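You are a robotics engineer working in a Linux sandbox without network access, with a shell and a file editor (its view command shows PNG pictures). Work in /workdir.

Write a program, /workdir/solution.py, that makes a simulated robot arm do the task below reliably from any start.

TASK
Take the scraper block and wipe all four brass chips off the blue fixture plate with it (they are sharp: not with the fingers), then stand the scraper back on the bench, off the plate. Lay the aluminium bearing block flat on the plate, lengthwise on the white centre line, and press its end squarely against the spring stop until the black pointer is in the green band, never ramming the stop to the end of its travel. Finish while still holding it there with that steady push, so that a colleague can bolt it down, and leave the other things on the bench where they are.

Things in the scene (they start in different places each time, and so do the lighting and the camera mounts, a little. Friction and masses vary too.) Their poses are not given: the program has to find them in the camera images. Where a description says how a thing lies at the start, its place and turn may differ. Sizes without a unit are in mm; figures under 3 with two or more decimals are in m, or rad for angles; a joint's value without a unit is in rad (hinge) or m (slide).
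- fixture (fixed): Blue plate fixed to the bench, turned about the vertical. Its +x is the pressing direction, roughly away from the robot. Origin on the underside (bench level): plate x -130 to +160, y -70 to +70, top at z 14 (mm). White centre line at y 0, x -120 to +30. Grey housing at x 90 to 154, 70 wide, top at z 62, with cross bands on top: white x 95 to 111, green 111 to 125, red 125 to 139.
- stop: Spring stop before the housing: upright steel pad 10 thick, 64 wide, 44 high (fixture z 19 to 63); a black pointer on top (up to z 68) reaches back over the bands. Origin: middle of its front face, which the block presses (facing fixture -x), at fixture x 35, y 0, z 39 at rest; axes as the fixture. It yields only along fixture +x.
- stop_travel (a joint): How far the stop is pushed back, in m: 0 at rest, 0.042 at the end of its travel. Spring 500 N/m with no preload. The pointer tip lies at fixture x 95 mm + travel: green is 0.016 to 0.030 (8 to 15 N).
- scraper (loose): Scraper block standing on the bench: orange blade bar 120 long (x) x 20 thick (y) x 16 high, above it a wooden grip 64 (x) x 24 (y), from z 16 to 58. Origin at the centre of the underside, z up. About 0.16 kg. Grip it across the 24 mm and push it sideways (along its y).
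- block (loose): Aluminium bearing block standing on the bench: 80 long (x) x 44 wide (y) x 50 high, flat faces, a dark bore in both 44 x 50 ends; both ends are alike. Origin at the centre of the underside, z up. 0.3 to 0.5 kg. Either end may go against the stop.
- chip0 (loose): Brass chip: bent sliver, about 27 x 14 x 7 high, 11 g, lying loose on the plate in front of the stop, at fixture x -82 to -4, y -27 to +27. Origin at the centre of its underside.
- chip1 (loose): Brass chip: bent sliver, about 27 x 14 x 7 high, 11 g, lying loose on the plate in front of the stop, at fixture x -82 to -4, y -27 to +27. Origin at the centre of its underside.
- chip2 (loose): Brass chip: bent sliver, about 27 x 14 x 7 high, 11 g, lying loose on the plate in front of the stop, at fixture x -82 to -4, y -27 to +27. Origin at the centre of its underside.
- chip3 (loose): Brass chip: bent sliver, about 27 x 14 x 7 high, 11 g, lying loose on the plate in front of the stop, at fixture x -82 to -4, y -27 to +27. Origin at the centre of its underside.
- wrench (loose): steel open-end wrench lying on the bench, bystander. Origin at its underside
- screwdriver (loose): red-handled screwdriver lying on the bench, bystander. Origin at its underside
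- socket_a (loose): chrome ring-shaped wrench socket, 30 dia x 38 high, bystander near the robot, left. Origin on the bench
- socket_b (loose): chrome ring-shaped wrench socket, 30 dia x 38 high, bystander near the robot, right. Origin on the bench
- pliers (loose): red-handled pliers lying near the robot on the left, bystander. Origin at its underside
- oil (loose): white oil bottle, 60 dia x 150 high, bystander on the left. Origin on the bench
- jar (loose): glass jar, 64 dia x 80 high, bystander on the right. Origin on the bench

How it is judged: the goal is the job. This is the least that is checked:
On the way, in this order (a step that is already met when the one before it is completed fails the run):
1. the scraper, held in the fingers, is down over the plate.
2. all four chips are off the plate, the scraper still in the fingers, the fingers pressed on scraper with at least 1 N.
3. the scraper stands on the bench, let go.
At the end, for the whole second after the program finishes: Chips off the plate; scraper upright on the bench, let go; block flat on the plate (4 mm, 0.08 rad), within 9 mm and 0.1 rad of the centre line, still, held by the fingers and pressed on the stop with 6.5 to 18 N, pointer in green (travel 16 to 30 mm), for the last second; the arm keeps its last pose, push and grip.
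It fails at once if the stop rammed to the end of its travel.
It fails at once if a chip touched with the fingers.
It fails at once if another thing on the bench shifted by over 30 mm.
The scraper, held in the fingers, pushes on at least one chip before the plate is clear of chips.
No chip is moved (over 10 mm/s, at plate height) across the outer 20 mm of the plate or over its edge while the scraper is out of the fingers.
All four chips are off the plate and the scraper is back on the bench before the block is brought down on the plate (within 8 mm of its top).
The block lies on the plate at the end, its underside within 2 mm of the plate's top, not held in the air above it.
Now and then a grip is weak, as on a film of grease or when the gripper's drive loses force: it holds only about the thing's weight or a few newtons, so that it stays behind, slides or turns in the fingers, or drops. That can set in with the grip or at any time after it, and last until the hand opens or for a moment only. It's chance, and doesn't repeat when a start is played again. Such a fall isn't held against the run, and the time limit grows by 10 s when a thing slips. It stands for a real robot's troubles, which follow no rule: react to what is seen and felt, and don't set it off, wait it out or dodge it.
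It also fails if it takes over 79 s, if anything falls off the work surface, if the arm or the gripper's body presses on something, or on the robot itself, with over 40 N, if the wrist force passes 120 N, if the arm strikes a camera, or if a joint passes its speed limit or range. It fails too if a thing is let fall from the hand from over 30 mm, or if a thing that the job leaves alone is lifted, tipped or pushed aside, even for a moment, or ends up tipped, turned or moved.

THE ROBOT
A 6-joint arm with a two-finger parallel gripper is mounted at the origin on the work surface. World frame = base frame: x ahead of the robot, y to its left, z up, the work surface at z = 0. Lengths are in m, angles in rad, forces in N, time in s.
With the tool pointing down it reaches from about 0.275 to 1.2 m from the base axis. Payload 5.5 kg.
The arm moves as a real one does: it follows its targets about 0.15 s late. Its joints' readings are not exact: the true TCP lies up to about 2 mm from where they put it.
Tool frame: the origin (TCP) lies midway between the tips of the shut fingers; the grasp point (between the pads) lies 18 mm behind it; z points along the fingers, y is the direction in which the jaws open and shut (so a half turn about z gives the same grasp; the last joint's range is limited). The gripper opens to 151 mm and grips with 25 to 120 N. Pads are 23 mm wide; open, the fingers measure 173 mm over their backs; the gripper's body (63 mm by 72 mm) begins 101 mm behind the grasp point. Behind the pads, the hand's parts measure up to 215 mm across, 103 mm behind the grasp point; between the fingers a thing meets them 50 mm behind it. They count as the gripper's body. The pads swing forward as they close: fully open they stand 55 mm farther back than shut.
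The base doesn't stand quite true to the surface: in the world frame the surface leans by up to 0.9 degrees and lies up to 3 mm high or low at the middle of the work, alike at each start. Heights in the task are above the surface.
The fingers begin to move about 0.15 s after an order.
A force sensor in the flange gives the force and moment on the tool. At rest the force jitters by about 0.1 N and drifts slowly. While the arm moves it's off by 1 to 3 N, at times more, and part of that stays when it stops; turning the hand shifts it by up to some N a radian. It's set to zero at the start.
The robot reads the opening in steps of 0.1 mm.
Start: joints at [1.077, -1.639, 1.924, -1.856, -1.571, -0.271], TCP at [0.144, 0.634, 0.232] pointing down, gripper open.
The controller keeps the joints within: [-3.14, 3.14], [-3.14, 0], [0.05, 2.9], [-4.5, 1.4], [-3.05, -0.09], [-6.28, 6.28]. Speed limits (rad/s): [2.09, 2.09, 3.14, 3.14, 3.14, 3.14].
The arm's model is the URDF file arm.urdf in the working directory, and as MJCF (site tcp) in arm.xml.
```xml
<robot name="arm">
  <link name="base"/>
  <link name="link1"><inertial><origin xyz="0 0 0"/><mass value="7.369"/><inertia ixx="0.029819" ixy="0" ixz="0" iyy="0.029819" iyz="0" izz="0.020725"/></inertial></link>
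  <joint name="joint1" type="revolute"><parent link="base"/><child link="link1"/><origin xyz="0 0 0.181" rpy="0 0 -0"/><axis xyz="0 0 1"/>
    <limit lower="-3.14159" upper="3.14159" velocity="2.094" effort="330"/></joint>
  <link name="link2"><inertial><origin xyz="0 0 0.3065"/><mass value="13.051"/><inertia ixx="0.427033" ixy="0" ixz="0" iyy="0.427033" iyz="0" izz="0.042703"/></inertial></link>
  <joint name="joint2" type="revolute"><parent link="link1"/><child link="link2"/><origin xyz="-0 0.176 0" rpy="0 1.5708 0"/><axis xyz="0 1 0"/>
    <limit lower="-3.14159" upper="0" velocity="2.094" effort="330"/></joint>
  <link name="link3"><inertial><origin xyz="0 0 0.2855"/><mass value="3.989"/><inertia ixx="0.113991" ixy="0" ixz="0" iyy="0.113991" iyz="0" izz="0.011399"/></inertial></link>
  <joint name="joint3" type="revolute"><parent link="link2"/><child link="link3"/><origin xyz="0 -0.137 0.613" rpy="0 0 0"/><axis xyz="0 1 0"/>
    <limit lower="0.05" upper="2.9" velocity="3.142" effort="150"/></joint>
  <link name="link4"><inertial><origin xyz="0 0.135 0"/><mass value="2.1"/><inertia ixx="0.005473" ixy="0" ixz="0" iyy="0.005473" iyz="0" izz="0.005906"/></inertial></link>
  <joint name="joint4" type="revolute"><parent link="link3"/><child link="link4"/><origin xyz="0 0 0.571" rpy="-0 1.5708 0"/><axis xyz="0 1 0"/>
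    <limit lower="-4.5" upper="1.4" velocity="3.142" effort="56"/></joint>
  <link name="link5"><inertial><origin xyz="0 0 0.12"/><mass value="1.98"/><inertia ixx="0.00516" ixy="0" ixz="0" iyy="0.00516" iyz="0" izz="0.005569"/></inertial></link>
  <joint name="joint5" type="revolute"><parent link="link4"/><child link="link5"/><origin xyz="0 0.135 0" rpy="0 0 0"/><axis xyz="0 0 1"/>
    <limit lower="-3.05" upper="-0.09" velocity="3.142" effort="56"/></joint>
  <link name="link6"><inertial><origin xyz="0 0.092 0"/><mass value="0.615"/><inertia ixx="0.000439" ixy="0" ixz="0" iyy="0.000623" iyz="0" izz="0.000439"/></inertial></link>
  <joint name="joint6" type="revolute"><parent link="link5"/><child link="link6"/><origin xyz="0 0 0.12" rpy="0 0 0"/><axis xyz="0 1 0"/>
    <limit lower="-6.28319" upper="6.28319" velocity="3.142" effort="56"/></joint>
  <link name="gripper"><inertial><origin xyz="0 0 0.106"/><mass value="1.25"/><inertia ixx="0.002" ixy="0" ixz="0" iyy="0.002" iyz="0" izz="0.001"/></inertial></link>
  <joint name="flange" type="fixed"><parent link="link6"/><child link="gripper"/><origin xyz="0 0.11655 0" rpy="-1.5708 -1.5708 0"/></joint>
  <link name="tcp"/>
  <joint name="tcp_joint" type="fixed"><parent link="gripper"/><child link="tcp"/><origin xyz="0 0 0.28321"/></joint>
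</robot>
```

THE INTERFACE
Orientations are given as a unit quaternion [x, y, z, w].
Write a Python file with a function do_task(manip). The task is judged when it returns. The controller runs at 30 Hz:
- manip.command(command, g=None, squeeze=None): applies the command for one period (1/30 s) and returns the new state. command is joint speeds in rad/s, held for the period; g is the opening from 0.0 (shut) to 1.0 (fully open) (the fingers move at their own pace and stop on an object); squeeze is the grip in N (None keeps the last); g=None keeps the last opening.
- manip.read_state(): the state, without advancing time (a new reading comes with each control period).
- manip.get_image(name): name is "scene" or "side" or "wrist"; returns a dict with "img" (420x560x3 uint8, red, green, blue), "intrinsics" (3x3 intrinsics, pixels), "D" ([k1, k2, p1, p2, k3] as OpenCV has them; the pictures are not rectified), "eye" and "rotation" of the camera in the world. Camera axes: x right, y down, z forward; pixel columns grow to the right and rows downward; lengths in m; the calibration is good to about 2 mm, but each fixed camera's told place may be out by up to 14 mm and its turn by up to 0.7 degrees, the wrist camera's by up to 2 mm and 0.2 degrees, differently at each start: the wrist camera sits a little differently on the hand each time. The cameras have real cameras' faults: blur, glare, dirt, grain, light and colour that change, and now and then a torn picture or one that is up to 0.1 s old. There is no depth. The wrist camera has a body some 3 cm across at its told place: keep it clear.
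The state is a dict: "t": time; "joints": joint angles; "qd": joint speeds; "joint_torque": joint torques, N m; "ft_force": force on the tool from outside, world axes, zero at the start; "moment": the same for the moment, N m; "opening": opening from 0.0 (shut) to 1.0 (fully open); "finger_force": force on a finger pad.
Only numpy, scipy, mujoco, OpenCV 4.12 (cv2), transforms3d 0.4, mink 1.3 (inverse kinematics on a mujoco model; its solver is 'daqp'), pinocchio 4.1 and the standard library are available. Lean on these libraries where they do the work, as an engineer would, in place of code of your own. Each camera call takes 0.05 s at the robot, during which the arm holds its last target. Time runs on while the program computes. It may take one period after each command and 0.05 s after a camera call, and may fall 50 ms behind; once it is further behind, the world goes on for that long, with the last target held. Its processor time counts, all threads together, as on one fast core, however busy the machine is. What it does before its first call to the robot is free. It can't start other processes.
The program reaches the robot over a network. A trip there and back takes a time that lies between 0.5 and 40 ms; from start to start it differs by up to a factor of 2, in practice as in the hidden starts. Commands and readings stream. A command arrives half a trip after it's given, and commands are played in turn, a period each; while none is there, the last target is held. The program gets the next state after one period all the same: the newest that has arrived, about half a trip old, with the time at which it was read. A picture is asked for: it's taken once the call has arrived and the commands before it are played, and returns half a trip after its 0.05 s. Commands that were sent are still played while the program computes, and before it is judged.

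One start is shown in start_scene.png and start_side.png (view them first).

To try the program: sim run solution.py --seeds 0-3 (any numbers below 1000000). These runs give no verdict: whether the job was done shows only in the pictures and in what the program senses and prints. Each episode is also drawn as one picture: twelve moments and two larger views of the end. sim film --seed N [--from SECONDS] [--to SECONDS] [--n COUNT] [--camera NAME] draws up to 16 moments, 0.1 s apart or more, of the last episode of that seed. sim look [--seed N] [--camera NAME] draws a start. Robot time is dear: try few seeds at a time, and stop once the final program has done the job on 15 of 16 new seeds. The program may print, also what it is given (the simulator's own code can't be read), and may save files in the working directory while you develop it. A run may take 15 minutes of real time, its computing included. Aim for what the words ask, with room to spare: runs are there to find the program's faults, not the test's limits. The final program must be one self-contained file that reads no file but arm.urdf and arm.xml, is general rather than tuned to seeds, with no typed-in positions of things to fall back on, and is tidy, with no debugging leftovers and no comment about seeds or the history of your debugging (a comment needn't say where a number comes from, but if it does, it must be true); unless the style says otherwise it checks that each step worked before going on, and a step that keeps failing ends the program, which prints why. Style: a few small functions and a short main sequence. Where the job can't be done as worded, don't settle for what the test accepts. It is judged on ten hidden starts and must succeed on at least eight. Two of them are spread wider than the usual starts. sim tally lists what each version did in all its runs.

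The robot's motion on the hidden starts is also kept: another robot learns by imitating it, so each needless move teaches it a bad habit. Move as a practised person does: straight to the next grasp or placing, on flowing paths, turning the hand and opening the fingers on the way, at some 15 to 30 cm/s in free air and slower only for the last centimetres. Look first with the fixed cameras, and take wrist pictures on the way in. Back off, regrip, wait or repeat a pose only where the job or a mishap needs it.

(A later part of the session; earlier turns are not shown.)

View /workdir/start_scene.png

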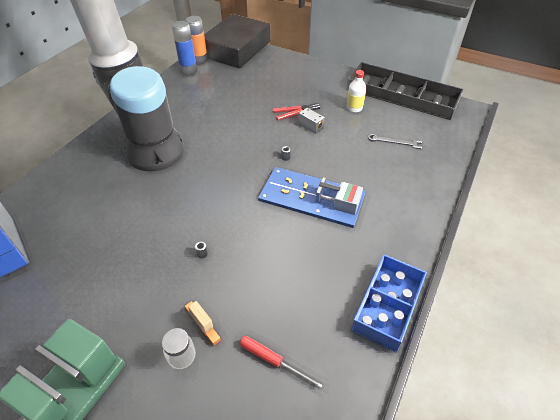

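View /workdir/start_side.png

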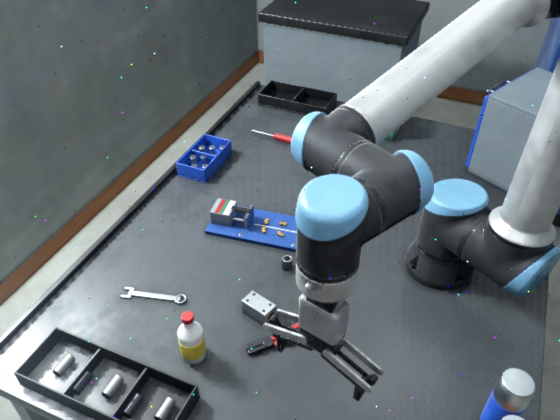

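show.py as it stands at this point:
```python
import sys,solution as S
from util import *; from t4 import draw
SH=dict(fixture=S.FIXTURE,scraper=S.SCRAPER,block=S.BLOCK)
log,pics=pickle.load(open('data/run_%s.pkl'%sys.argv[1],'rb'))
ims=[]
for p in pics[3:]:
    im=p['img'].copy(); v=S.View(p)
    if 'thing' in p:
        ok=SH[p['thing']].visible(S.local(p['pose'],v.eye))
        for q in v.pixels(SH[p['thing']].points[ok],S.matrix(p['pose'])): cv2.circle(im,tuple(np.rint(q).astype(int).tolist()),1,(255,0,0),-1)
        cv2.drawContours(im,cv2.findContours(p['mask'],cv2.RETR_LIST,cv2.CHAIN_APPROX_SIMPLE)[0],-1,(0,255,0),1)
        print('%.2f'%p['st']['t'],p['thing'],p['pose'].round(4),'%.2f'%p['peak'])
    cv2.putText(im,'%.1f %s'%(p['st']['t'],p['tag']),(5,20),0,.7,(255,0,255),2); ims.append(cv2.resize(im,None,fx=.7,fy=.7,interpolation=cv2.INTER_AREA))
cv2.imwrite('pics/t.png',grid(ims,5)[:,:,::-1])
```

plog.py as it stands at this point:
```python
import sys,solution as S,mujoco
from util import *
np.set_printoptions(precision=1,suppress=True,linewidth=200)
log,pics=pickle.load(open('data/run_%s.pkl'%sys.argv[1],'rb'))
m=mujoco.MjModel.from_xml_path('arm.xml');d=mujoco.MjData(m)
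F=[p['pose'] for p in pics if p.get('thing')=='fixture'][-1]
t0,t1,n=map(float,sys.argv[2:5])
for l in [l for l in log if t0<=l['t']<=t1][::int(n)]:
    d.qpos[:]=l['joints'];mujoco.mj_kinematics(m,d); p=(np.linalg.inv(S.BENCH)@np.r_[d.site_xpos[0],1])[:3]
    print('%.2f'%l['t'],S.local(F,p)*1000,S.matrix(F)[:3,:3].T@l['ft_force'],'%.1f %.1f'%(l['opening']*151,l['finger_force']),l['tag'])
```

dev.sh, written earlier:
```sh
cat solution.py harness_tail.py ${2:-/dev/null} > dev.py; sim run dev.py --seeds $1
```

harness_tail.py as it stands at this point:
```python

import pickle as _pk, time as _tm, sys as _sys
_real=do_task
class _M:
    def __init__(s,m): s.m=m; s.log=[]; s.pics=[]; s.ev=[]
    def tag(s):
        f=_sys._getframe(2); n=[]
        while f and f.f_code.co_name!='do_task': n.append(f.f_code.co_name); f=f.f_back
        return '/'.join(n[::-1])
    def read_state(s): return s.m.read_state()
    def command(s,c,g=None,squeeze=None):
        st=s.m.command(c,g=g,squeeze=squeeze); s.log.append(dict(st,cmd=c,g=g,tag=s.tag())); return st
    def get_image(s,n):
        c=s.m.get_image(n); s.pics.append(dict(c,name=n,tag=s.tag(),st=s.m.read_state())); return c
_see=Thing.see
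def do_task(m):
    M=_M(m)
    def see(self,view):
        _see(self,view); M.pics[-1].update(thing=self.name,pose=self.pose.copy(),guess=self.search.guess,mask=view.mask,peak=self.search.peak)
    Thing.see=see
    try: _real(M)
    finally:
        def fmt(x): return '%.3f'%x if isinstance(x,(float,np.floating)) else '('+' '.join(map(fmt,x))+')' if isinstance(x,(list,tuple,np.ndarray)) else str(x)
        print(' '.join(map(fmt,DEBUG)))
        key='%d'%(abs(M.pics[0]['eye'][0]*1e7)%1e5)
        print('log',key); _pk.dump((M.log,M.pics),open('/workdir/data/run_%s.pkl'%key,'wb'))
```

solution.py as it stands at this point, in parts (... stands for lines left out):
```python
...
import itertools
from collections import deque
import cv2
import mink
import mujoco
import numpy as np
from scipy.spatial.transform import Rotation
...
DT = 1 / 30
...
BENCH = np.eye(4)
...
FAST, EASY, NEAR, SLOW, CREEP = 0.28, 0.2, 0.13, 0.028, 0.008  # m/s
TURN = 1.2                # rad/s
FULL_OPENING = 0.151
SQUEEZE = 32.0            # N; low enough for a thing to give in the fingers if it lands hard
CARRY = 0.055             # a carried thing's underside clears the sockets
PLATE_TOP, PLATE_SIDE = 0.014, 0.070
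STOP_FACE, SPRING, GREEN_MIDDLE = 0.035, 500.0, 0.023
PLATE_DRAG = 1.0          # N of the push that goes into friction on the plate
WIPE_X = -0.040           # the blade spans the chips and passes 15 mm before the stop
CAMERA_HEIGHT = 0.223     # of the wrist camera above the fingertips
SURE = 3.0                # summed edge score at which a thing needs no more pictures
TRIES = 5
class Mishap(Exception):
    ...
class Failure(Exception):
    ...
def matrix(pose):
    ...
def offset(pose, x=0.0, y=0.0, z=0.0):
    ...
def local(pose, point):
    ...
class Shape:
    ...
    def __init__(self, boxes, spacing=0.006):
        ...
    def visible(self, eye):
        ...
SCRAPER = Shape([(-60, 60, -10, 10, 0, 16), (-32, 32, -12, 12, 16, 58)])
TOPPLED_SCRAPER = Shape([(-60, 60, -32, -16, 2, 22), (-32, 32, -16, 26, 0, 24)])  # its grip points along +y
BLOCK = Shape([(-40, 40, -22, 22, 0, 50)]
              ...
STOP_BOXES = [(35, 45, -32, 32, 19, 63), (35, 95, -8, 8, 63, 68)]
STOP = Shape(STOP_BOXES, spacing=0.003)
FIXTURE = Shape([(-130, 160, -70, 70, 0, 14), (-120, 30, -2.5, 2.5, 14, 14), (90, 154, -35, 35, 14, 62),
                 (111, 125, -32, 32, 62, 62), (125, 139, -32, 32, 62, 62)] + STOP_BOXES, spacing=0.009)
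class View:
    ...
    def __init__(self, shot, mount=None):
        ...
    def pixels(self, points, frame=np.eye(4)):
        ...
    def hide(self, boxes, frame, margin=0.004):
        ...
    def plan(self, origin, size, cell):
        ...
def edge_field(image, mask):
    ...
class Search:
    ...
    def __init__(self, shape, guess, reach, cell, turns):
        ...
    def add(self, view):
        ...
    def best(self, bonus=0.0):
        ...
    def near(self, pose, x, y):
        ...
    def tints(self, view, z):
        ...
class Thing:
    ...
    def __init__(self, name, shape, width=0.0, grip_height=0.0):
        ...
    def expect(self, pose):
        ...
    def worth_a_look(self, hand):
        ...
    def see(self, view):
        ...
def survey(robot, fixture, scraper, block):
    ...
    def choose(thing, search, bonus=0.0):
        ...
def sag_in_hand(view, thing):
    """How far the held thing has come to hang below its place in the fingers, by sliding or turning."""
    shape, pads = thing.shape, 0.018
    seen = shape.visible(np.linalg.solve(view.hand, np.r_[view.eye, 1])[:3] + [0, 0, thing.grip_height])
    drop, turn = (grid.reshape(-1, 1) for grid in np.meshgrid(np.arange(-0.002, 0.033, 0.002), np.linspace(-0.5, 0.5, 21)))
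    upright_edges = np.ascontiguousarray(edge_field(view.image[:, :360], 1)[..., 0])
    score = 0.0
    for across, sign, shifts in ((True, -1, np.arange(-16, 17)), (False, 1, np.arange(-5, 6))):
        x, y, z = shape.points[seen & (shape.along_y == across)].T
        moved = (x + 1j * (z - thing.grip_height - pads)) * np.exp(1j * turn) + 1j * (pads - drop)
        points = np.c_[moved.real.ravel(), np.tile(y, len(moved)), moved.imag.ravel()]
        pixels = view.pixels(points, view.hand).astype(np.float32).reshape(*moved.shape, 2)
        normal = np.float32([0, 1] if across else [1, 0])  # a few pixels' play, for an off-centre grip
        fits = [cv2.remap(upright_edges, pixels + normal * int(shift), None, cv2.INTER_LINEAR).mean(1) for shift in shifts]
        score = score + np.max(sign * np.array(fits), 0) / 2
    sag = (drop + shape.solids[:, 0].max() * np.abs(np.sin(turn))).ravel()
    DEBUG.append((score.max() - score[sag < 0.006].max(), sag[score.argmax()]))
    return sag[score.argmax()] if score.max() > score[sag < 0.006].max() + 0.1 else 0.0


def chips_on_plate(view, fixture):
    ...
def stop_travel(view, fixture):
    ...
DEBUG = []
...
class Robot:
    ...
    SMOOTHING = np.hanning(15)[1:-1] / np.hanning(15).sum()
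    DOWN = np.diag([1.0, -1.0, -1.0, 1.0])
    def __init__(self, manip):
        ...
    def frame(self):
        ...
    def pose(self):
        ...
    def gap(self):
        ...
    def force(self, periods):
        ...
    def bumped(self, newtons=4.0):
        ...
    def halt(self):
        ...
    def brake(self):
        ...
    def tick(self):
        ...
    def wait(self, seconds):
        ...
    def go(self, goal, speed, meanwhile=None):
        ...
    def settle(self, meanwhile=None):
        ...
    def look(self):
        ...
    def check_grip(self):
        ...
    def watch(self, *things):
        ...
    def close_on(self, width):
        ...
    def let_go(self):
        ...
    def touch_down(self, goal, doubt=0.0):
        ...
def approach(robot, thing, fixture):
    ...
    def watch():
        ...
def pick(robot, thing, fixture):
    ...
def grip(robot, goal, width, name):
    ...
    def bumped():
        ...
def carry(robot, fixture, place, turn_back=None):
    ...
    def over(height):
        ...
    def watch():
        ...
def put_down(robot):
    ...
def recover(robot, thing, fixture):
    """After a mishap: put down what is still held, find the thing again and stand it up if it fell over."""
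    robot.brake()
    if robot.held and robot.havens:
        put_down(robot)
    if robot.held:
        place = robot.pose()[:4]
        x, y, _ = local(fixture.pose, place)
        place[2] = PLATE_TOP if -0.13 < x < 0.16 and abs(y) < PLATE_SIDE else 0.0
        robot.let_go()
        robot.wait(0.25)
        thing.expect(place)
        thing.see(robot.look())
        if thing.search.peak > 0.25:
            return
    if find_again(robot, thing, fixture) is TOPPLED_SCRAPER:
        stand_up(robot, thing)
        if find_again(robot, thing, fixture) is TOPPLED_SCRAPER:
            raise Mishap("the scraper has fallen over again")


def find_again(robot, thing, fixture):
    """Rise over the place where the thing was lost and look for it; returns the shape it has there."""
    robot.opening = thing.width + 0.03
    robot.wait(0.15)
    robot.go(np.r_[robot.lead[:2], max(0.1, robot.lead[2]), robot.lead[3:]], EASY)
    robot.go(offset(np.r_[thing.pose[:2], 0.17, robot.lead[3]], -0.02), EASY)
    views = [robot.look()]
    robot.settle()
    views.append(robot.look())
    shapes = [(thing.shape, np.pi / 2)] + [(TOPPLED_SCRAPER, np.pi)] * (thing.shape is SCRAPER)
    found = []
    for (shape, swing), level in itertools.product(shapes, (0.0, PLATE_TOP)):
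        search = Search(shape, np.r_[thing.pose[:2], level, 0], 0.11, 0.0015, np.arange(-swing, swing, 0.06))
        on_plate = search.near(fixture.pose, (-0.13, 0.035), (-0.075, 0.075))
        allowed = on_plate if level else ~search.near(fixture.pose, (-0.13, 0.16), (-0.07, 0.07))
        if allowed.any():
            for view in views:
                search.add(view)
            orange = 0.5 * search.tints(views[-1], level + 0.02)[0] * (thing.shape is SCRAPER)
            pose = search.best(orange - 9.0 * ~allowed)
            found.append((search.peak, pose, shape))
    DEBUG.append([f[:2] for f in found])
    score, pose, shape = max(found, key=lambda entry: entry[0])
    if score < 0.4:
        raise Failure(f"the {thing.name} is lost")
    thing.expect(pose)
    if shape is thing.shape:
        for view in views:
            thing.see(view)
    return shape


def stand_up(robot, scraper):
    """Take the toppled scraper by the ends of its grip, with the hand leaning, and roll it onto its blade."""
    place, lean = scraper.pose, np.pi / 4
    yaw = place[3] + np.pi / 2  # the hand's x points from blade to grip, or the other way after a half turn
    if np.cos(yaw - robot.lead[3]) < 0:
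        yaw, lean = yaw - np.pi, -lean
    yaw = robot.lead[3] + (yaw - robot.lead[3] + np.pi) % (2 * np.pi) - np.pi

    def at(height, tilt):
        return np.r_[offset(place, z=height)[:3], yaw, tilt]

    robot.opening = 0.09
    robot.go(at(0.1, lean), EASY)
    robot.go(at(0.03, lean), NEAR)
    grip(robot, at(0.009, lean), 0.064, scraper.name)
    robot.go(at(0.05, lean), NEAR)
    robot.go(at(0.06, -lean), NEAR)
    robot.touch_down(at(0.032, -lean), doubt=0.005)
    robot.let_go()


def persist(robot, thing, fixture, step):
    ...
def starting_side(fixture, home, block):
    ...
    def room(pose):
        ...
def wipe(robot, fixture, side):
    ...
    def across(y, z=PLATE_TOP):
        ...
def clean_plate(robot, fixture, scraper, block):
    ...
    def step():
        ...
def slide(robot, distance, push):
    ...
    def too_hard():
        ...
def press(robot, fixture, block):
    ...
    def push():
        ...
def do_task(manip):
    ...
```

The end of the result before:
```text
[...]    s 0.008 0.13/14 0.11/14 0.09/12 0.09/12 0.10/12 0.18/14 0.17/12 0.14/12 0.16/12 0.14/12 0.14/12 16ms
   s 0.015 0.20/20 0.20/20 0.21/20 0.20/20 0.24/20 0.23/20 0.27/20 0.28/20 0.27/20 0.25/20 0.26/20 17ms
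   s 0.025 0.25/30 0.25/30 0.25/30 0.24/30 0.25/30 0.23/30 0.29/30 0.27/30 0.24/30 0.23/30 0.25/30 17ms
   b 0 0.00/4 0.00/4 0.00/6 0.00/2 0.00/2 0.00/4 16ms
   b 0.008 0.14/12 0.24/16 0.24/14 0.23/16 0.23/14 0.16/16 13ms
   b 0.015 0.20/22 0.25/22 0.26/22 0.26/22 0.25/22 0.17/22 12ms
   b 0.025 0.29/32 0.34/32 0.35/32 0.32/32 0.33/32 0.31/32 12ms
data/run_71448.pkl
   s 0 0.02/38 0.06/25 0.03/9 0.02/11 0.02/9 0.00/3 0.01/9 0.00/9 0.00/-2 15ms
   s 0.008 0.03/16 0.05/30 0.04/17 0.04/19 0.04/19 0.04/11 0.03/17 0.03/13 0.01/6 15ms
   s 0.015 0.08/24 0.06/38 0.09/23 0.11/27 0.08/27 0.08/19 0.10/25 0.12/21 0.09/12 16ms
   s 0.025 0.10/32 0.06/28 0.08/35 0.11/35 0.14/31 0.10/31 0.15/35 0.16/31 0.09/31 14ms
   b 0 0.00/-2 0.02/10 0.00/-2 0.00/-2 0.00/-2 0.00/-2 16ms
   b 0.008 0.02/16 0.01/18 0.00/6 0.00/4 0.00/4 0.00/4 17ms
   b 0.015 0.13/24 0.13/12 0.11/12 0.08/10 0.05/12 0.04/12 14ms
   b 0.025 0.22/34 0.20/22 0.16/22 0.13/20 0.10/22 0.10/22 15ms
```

```bash
cd /workdir; python - <<'E'
s=open('solution.py').read()
s=s.replace('''np.abs(np.sin(turn))).ravel()
''','''np.abs(np.sin(turn))).ravel()
    sag -= 0.003  # rounded edges make a thing look a little farther off
''').replace("max() + 0.1 else 0.0","max() + 0.08 else 0.0").replace("np.arange(-0.002, 0.033, 0.002)","np.arange(-0.002, 0.035, 0.002)")
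s=s.replace("    DEBUG.append((score.max() - score[sag < 0.006].max(), sag[score.argmax()]))\n","    if score.max() - score[sag < 0.006].max() > 0.03: DEBUG.append((score.max() - score[sag < 0.006].max(), sag[score.argmax()]))\n")
open('solution.py','w').write(s)
E
cat > inj_slip.py <<'E'
_grip=grip; _n=set()
def grip(robot,goal,width,name):
    if name not in _n:
        _n.add(name); _grip(robot,goal+[0,0,.02,0],width,name)
    else: _grip(robot,goal,width,name)
E
cp inj_slip.py inj_blind.py; echo "def sag_in_hand(v,t): return 0.0" >> inj_blind.py
cat > inj_drop.py <<'E'
_cmd=_M.command; _c={}
def command(s,c,g=None,squeeze=None):
    t=s.tag()
    if 'carry' in t:
        k='b' if 'press' in t else 's'; _c[k]=_c.get(k,0)+1
        if 20<_c[k]<=23: g=(.024 if k=='s' else .044)/.151+.03
    return _cmd(s,c,g,squeeze)
_M.command=command
Robot.check_grip=lambda s:None
E
sh dev.sh 6 inj_blind.py; sh dev.sh 7 inj_slip.py; sh dev.sh 8-9 inj_drop.py
```

```text
seed 6: ran (29.03 s, 0.4 s of it while the program computed)
  peaks (forces smoothed over 0.04 s; joint_speed as a share of its limit): {'wrist_N': 33.43, 'joint_speed': 0.26}
  printed:
    4.3 s: the grip on the scraper has gone weak
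    23.2 s: the block has moved in the fingers
    holding the block on the stop: 21 mm, 10.7 N
    (land scraper -0.000) (land scraper 0.000) (land block 0.019) (land block 0.000) (press 0.022 0.021 0.019 7.474)
    log 47748
seed 6 drawn, picture: /workdir/pics/film_60_6.png
1 run
seed 7: ran (37.83 s, 0.35 s of it while the program computed)
  peaks (forces smoothed over 0.04 s; joint_speed as a share of its limit): {'wrist_N': 17.24, 'joint_speed': 0.43}
  printed:
    6.9 s: the scraper has slipped in the fingers
    23.9 s: the block has slipped in the fingers
    27.7 s: the block has slipped in the fingers
    27.9 s: the block slipped out of the fingers
    holding the block on the stop: 22 mm, 10.8 N
    (0.141 0.035) (0.152 0.035) (0.164 0.035) (land scraper 0.000) (land scraper 0.000) (0.274 0.021) (0.270 0.021) (0.275 0.021) (0.147 0.011) (0.224 0.019) (0.281 0.025) ((1.623 (0.515 0.357 0.000 -0.071))) (land block 0.000) (press 0.022 0.022 0.020 7.439)
    log 47751
seed 7 drawn, picture: /workdir/pics/film_61_7.png
1 run
seed 8: ran (37.35 s, 1.47 s of it while the program computed)
  peaks (forces smoothed over 0.04 s; joint_speed as a share of its limit): {'wrist_N': 19.17, 'joint_speed': 0.31}
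  printed:
    4.5 s: the scraper has slipped in the fingers
    8.3 s: the scraper slipped out of the fingers
    26.6 s: the block has slipped in the fingers
    holding the block on the stop: 22 mm, 11.0 N
    (0.104 0.013) (0.121 0.013) (0.132 0.013) ((1.467 (0.453 0.327 0.000 -0.071)) (1.102 (0.489 0.328 0.000 -0.082))) (land scraper 0.000) (land scraper 0.000) (0.209 0.027) (0.193 0.027) (0.161 0.027) (land block 0.000) (press 0.022 0.022 0.020 5.698)
    log 47745
seed 9: stopped at 22.08 s: the arm or the gripper's body pressed on something with over 40 N (arm forearm on spray2_c1) (22.08 s, 1.9 s of it while the program computed)
  peaks (forces smoothed over 0.04 s; joint_speed as a share of its limit): {'wrist_N': 7.13, 'joint_speed': 0.82}
  printed:
    5.5 s: the scraper has slipped in the fingers
    5.7 s: the scraper slipped out of the fingers
    18.8 s: no firm grip on the scraper
    (0.125 0.035) (0.103 0.038) (0.032 0.025) ((1.139 (0.458 0.186 0.000 0.709)) (1.417 (0.449 0.196 0.000 0.578))) ((1.193 (0.432 0.231 0.000 0.589)) (0.952 (0.437 0.231 0.000 -2.602))) ((1.041 (0.383 0.211 0.000 -0.911)) (1.135 (0.340 0.191 0.000 2.258)))
    log 47748
seed 8 drawn, picture: /workdir/pics/film_63_8.png
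seed 9 drawn, picture: /workdir/pics/film_63_9.png
2 run
```

```bash
cd /workdir; ls -la data/run*; python show.py 47748;  python plog.py 47751 26.5 28.5 2; sim film --seed 9 --from 4.5 --to 22 --n 16
```

View /workdir/pics/film_63_9.png

View /workdir/pics/t.png

```text
-rw-r--r-- 1 agent agent 31505602 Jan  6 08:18 data/run_22978.pkl
-rw-r--r-- 1 agent agent 29295856 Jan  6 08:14 data/run_36731.pkl
-rw-r--r-- 1 agent agent 39832695 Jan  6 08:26 data/run_47745.pkl
-rw-r--r-- 1 agent agent 24315464 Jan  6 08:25 data/run_47748.pkl
-rw-r--r-- 1 agent agent 41028649 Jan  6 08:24 data/run_47751.pkl
-rw-r--r-- 1 agent agent 33434646 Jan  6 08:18 data/run_55179.pkl
-rw-r--r-- 1 agent agent 25296282 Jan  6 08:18 data/run_71236.pkl
-rw-r--r-- 1 agent agent 34266797 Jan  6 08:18 data/run_71448.pkl
1.82 scraper [0.4114 0.2576 0.     0.5992] 0.73
2.08 scraper [0.4114 0.2576 0.     0.5692] 1.44
2.35 scraper [0.4114 0.2576 0.     0.5692] 2.07
2.61 scraper [0.4114 0.2576 0.     0.5692] 2.70
2.87 scraper [0.4104 0.2569 0.     0.5692] 3.42
15.32 scraper [0.4374 0.234  0.     0.5592] 0.65
15.88 scraper [0.4211 0.2217 0.     0.5892] 1.08
16.13 scraper [0.4217 0.2207 0.     0.5592] 1.55
16.39 scraper [0.4217 0.2207 0.     0.5892] 1.85
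16.66 scraper [0.4054 0.243  0.     0.6492] 2.17
16.93 scraper [0.4054 0.243  0.     0.6492] 2.35
17.18 scraper [0.4054 0.243  0.     0.6492] 2.35
17.44 scraper [0.4054 0.243  0.     0.6492] 2.25
17.70 scraper [0.4044 0.2423 0.     0.6792] 2.14
17.97 scraper [0.4041 0.2407 0.     0.6792] 2.01
26.51 [-161.6  367.9   40.6] [-0.9 -3.  -0.1] 60.3 0.0 persist/<lambda>/press/pick/grip/grip/go/tick
26.57 [-161.6  367.9   40.5] [-0.1 -2.6 -0.2] 60.3 0.0 persist/<lambda>/press/pick/grip/grip/go/tick
26.64 [-161.5  368.    39.9] [ 0.  -3.7  0.8] 60.3 0.0 persist/<lambda>/press/pick/grip/grip/settle/tick
26.71 [-161.3  368.    38.2] [-0.5 -3.   0.5] 60.3 0.0 persist/<lambda>/press/pick/grip/grip/settle/tick
26.77 [-161.1  368.1   35.2] [-0.1 -2.7  0.7] 60.3 0.0 persist/<lambda>/press/pick/grip/grip/settle/tick
26.84 [-160.9  368.1   31.2] [-0.7 -2.3 -0. ] 60.3 0.0 persist/<lambda>/press/pick/grip/grip/settle/tick
26.91 [-160.8  368.    27. ] [ 0.2 -2.9  0.2] 60.3 0.0 persist/<lambda>/press/pick/grip/grip/settle/tick
26.98 [-160.7  368.    23.8] [-0.4 -4.  -1.4] 60.3 0.0 persist/<lambda>/press/pick/grip/grip/settle/tick
27.04 [-160.7  368.    21.7] [-0.1 -3.2 -0.9] 60.3 0.0 persist/<lambda>/press/pick/grip/grip/close_on/tick
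27.11 [-160.6  368.    20.7] [-0.4 -3.2  0.1] 60.3 0.0 persist/<lambda>/press/pick/grip/grip/close_on/tick
27.18 [-160.5  368.    20.3] [-0.3 -2.9  0.2] 59.7 0.0 persist/<lambda>/press/pick/grip/grip/close_on/tick
27.24 [-160.5  368.1   20.1] [ 0.  -3.2  0.3] 50.0 0.0 persist/<lambda>/press/pick/grip/grip/close_on/tick
27.31 [-160.1  368.3   20.4] [ 0.7 -2.3  1.2] 43.3 33.5 persist/<lambda>/press/pick/grip/grip/close_on/tick
27.38 [-160.1  368.3   20.4] [-0.3 -3.2  5.4] 43.3 33.9 persist/<lambda>/press/pick/grip/grip/close_on/tick
27.44 [-160.1  368.3   20.4] [-0.2 -3.2  5.6] 43.3 33.9 persist/<lambda>/press/carry/<genexpr>/go/tick
27.51 [-160.2  368.2   20.3] [ 1.1 -2.2  0.6] 43.0 36.8 persist/<lambda>/press/carry/<genexpr>/go/tick
27.57 [-160.5  368.    20.7] [ 0.2 -3.3 -3.4] 43.0 36.2 persist/<lambda>/press/carry/<genexpr>/go/tick
27.64 [-160.8  367.9   22.6] [ 0.  -2.8 -4.1] 43.0 34.2 persist/<lambda>/press/carry/<genexpr>/go/tick
27.71 [-160.9  367.8   27.3] [ 0.4 -2.7 -3.2] 43.0 29.9 persist/<lambda>/press/carry/<genexpr>/go/tick
27.95 [-159.8  367.3   51.3] [ 0.7 -3.8 -0.1] 21.2 0.0 persist/recover/put_down/touch_down/go/tick
28.02 [-159.8  367.2   52.7] [ 0.5 -3.4  0.1] 4.0 0.0 persist/recover/find_again/wait/tick
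28.08 [-159.9  367.1   53.2] [-0.2 -3.6  0. ] 0.0 0.0 persist/recover/find_again/wait/tick
28.15 [-160.   367.    53.5] [-0.1 -3.4  0.1] 5.1 0.0 persist/recover/find_again/go/tick
28.22 [-160.   367.    53.6] [-0.1 -3.1  0. ] 15.6 0.0 persist/recover/find_again/go/tick
28.28 [-160.1  366.9   54.2] [ 0.3 -2.5 -0.2] 26.3 0.0 persist/recover/find_again/go/tick
28.35 [-160.2  366.8   56.2] [ 0.4 -2.8 -0.7] 37.1 0.0 persist/recover/find_again/go/tick
28.42 [-160.3  366.8   60.8] [-0.4 -2.7 -1.5] 47.7 0.0 persist/recover/find_again/go/tick
28.48 [-160.4  366.8   68.3] [-0.8 -2.8 -0.2] 58.4 0.0 persist/recover/find_again/go/tick
picture: /workdir/pics/part_2_9.png
```

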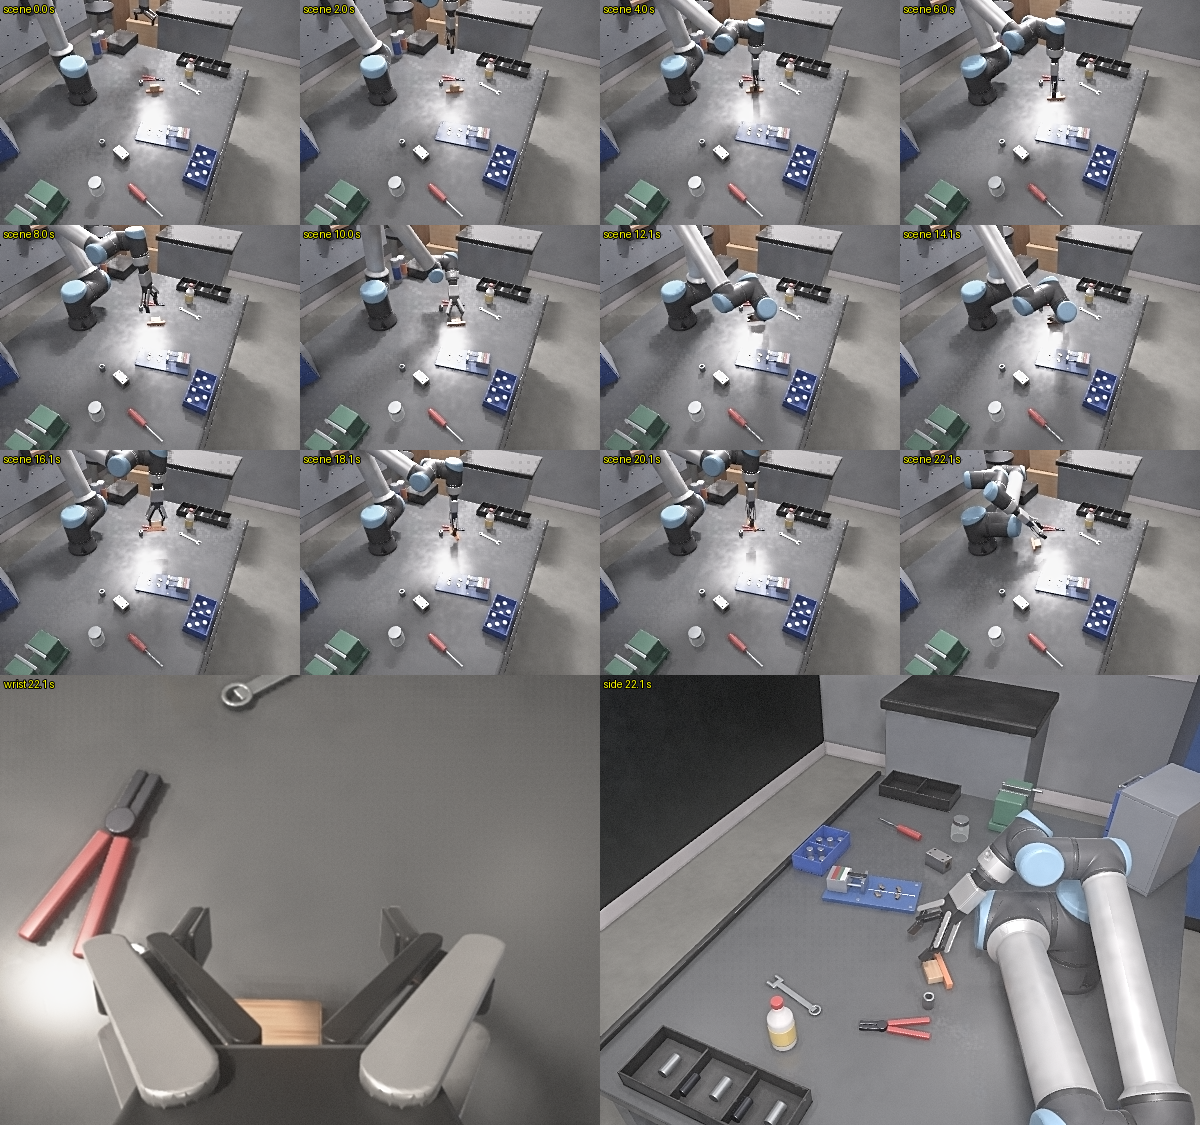

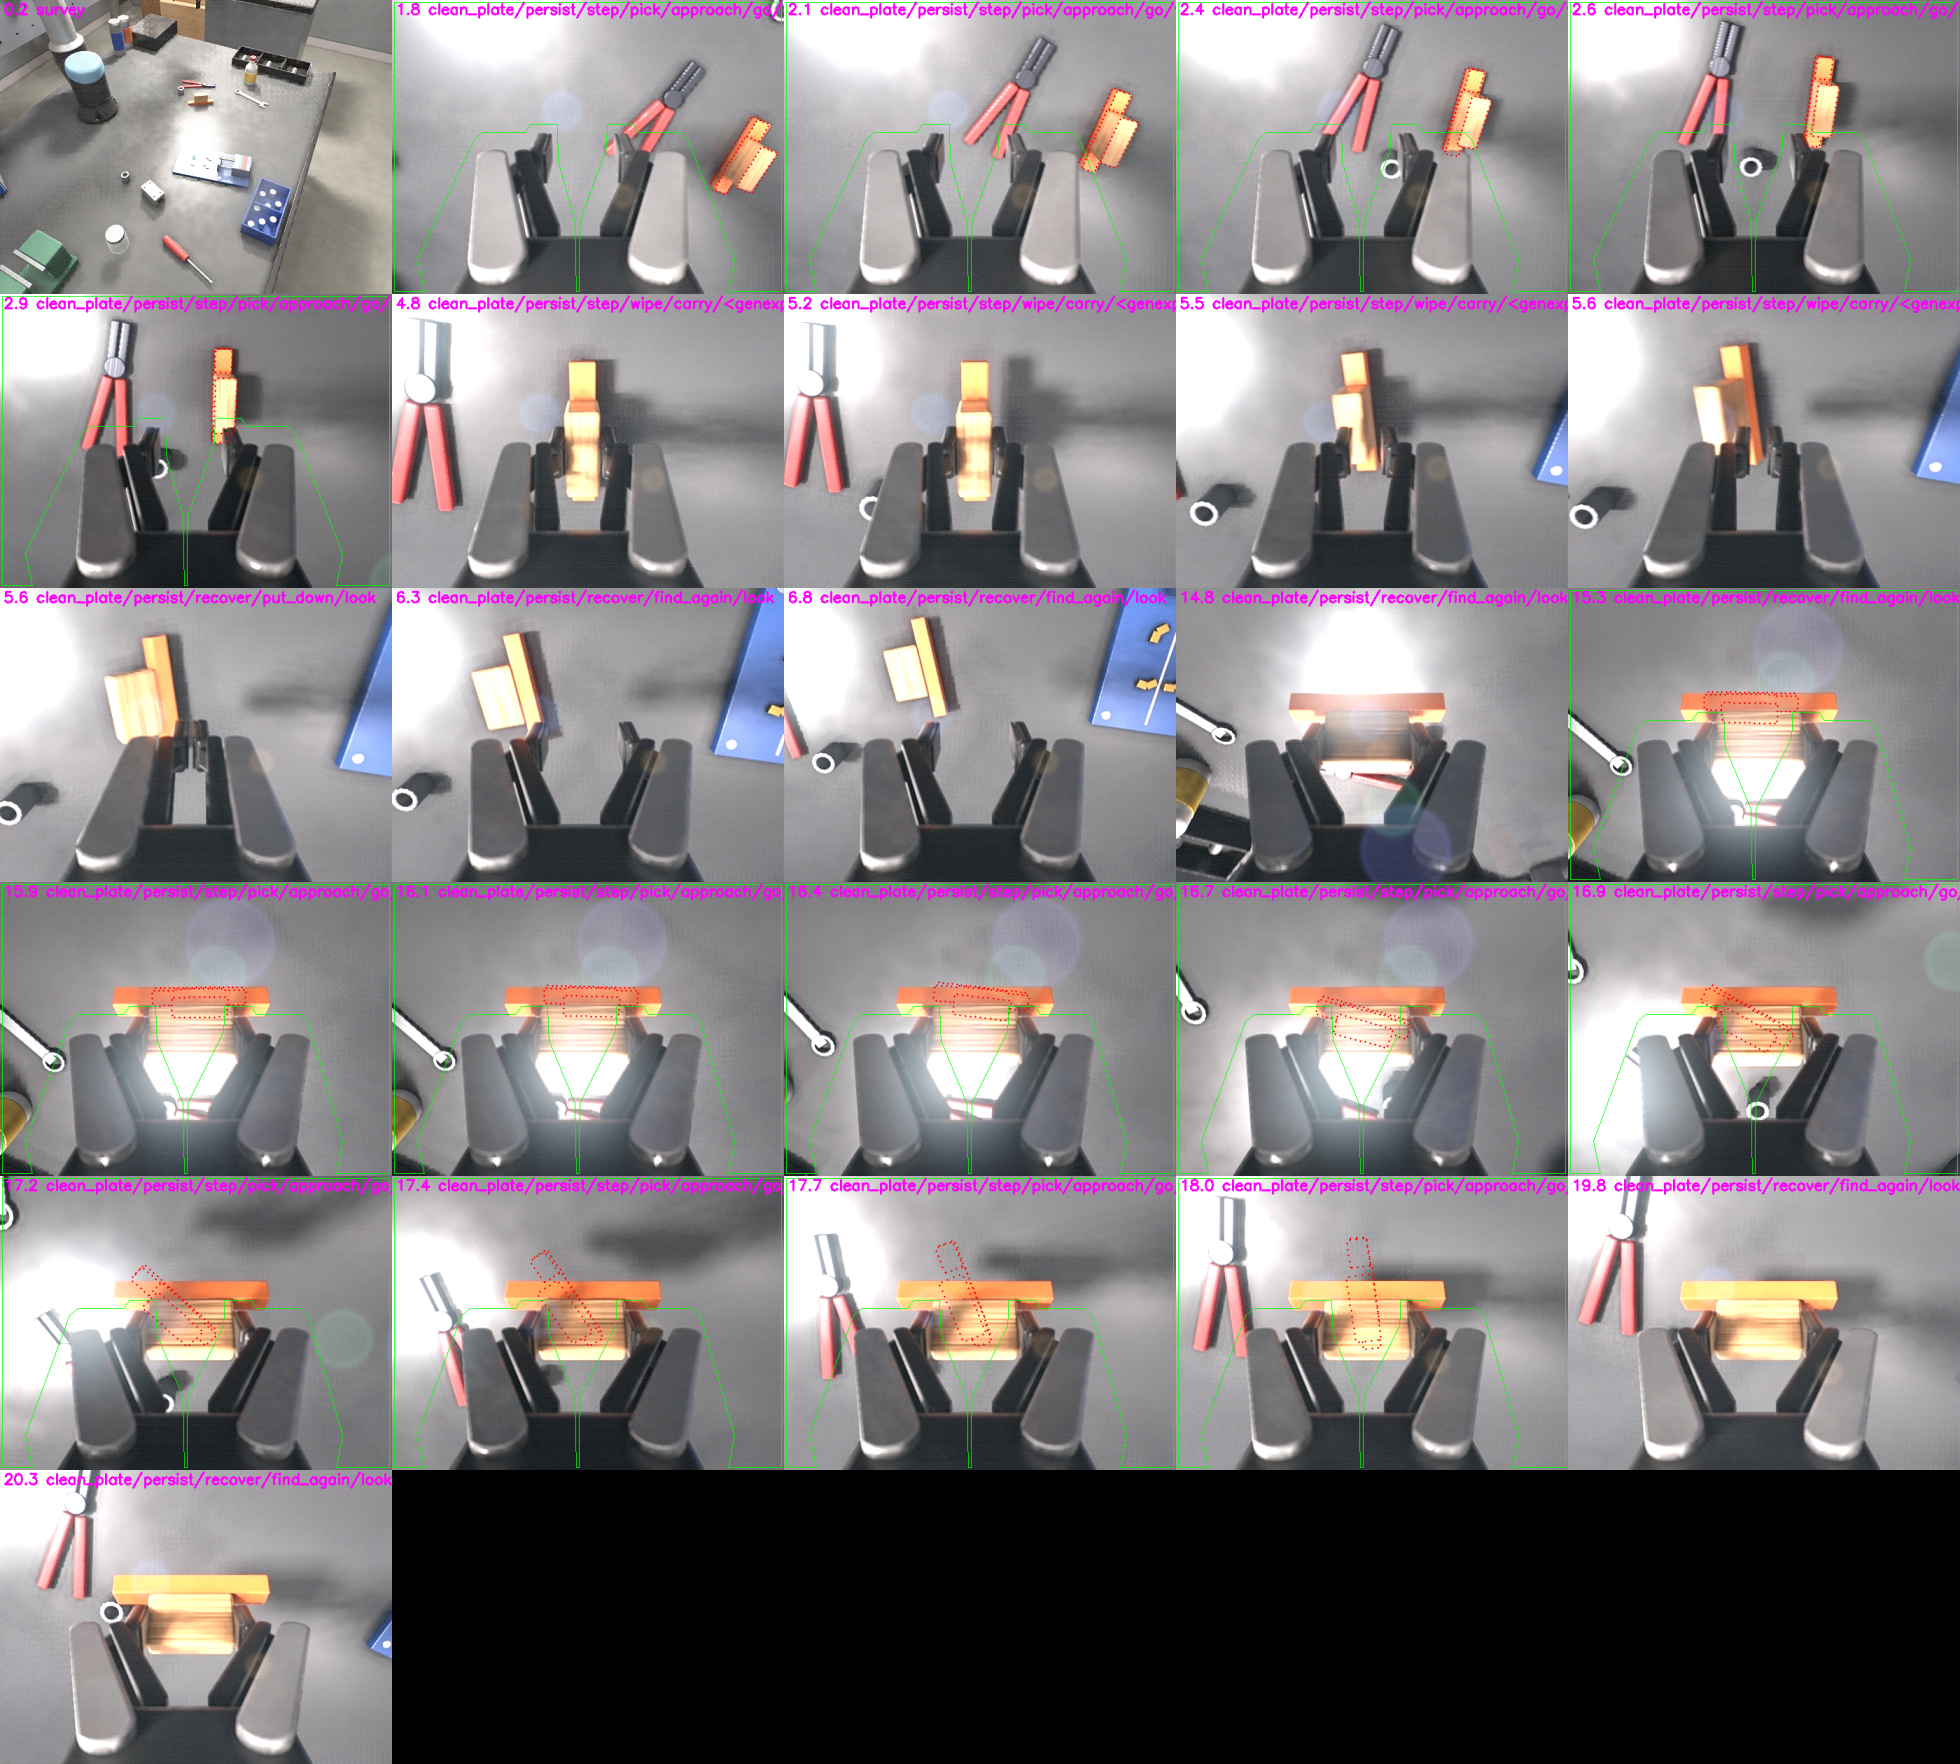

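```bash
cd /workdir; python - <<'E'
s=open('solution.py').read()
def rep(a,b):
    global s
    assert s.count(a)==1,a
    s=s.replace(a,b)
rep('''    robot.opening = thing.width + 0.03
    robot.wait(0.15)
''','''    robot.opening = max(robot.opening, thing.width + 0.024)
    robot.wait(0.15)
''')
rep('''    def at(height, tilt):''','''    wrists = [offset(place, y=side * 0.4 * np.sin(lean))[:2] for side in (-1, 1)]
    if np.linalg.norm(wrists, axis=1).min() < 0.3:
        raise Failure("the scraper has fallen over where the hand can't lean to stand it up")

    def at(height, tilt):''')
rep('''    robot.let_go()


def persist''','''    robot.let_go()
    robot.wait(0.15)


def persist''')
rep("TRIES = 5","TRIES = 6")
open('solution.py','w').write(s)
E
sed -i "s/M.pics\[0\]\['eye'\]/M.pics[1]['eye']/" harness_tail.py; sed -i 's/pics\[3:\]/pics[4:]/' show.py
sh dev.sh 9-12 inj_drop.py
```

```text
seed 9: ran (41.01 s, 1.76 s of it while the program computed)
  peaks (forces smoothed over 0.04 s; joint_speed as a share of its limit): {'wrist_N': 16.37, 'joint_speed': 0.57}
  printed:
    5.7 s: the scraper slipped out of the fingers
    31.9 s: the block slipped out of the fingers
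    holding the block on the stop: 22 mm, 11.0 N
    (0.121 0.035) (0.067 0.052) ((1.060 (0.461 0.179 0.000 0.529)) (1.395 (0.440 0.212 0.000 0.518))) ((1.515 (0.443 0.207 0.000 0.529)) (1.122 (0.432 0.227 0.000 0.518))) (land scraper 0.000) (land scraper 0.000) (0.065 0.046) ((1.174 (0.547 -0.224 0.000 0.109)) (0.478 (0.601 -0.107 0.014 0.289))) (land block 0.000) (press 0.022 0.022 0.021 6.980)
    log 94929
seed 10: ran (53.28 s, 3.08 s of it while the program computed)
  peaks (forces smoothed over 0.04 s; joint_speed as a share of its limit): {'wrist_N': 21.32, 'joint_speed': 0.57}
  printed:
    7.3 s: the scraper has slipped in the fingers
    7.5 s: the scraper slipped out of the fingers
    33.3 s: the block slipped out of the fingers
    36.9 s: no firm grip on the block
    40.7 s: no firm grip on the block
    44.4 s: no firm grip on the block
    48.1 s: no firm grip on the block
    51.9 s: no firm grip on the block
    stopped: after 6 tries, no firm grip on the block
    (0.192 0.031) (0.098 0.032) (0.043 0.012) ((1.112 (0.482 -0.096 0.000 0.049)) (0.531 (0.534 -0.024 0.014 -0.011)) (1.639 (0.480 -0.075 0.000 0.098)) (0.820 (0.540 -0.009 0.014 -0.262))) ((1.803 (0.483 -0.078 0.000 0.109)) (0.966 (0.500 -0.012 0.014 -0.251)) (1.229 (0.483 -0.074 0.000 0.098)) (0.796 (0.486 -0.005 0.014 -0.262))) (land scraper 0.000) (land scraper 0.000) (0.091 0.043) (0.055 0.017) ((1.031 (0.562 0.181 0.000 -0.191)) (0.676 (0.547 0.036 0.014 -0.251))) ((1.157 (0.561 0.183 0.000 -0.191)) (0.555 (0.562 0.088 0.014 -0.311))) ((1.150 (0.561 0.184 0.000 -0.191)) (0.568 (0.562 0.088 0.014 -0.311))) ((1.170 (0.561 0.186 0.000 -0.191)) (0.568 (0.562 0.088 0.014 -0.311))) ((1.146 (0.562 0.187 0.000 -0.191)) (0.554 (0.562 0.088 0.014 -0.251)))
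    log 195
seed 11: ran (40.51 s, 2.97 s of it while the program computed)
  peaks (forces smoothed over 0.04 s; joint_speed as a share of its limit): {'wrist_N': 38.93, 'joint_speed': 0.56}
  printed:
    5.8 s: the scraper has slipped in the fingers
    6.0 s: the scraper slipped out of the fingers
    25.8 s: the scraper has moved in the fingers
    31.4 s: the block slipped out of the fingers
    holding the block on the stop: 22 mm, 10.9 N
    (0.148 0.020) (0.143 0.018) ((1.102 (0.456 0.164 0.000 -0.311)) (0.688 (0.518 0.045 0.014 -0.491)) (1.500 (0.449 0.138 0.000 2.858)) (0.904 (0.500 0.008 0.014 2.798))) ((1.556 (0.449 0.138 0.000 -0.251)) (0.695 (0.521 0.081 0.014 -0.371)) (0.824 (0.543 0.116 0.000 -0.382)) (0.913 (0.471 0.077 0.014 -2.002))) (land scraper 0.000) (0.055 0.008) (0.043 0.008) (0.049 0.008) (land scraper 0.004) ((1.135 (0.462 -0.145 0.000 -0.191)) (0.547 (0.572 -0.009 0.014 1.189))) (land block 0.000) (press 0.022 0.022 0.019 7.470)
    log 2184
seed 12: ran (42.19 s, 2.27 s of it while the program computed)
  peaks (forces smoothed over 0.04 s; joint_speed as a share of its limit): {'wrist_N': 23.62, 'joint_speed': 0.41}
  printed:
    7.3 s: the scraper slipped out of the fingers
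    33.2 s: the block slipped out of the fingers
    holding the block on the stop: 22 mm, 10.9 N
    (0.256 0.031) ((1.426 (0.585 -0.070 0.000 -0.431)) (0.845 (0.635 0.055 0.014 1.429)) (2.203 (0.597 -0.046 0.000 -0.442)) (0.727 (0.617 0.050 0.014 1.298))) ((1.843 (0.596 -0.049 0.000 -0.431)) (1.073 (0.599 -0.019 0.014 -0.491)) (1.262 (0.596 -0.049 0.000 2.858)) (1.019 (0.597 -0.019 0.014 -0.382))) (land scraper 0.000) (land scraper 0.000) ((1.151 (0.567 0.242 0.000 -0.131)) (0.641 (0.607 0.096 0.014 -0.311))) (land block 0.000) (press 0.022 0.022 0.020 7.928)
    log 20714
seed 9 drawn, picture: /workdir/pics/film_67_9.png
seed 10 drawn, picture: /workdir/pics/film_67_10.png
seed 11 drawn, picture: /workdir/pics/film_67_11.png
seed 12 drawn, picture: /workdir/pics/film_67_12.png
4 run
```

View /workdir/pics/film_67_10.png

View /workdir/pics/film_67_11.png

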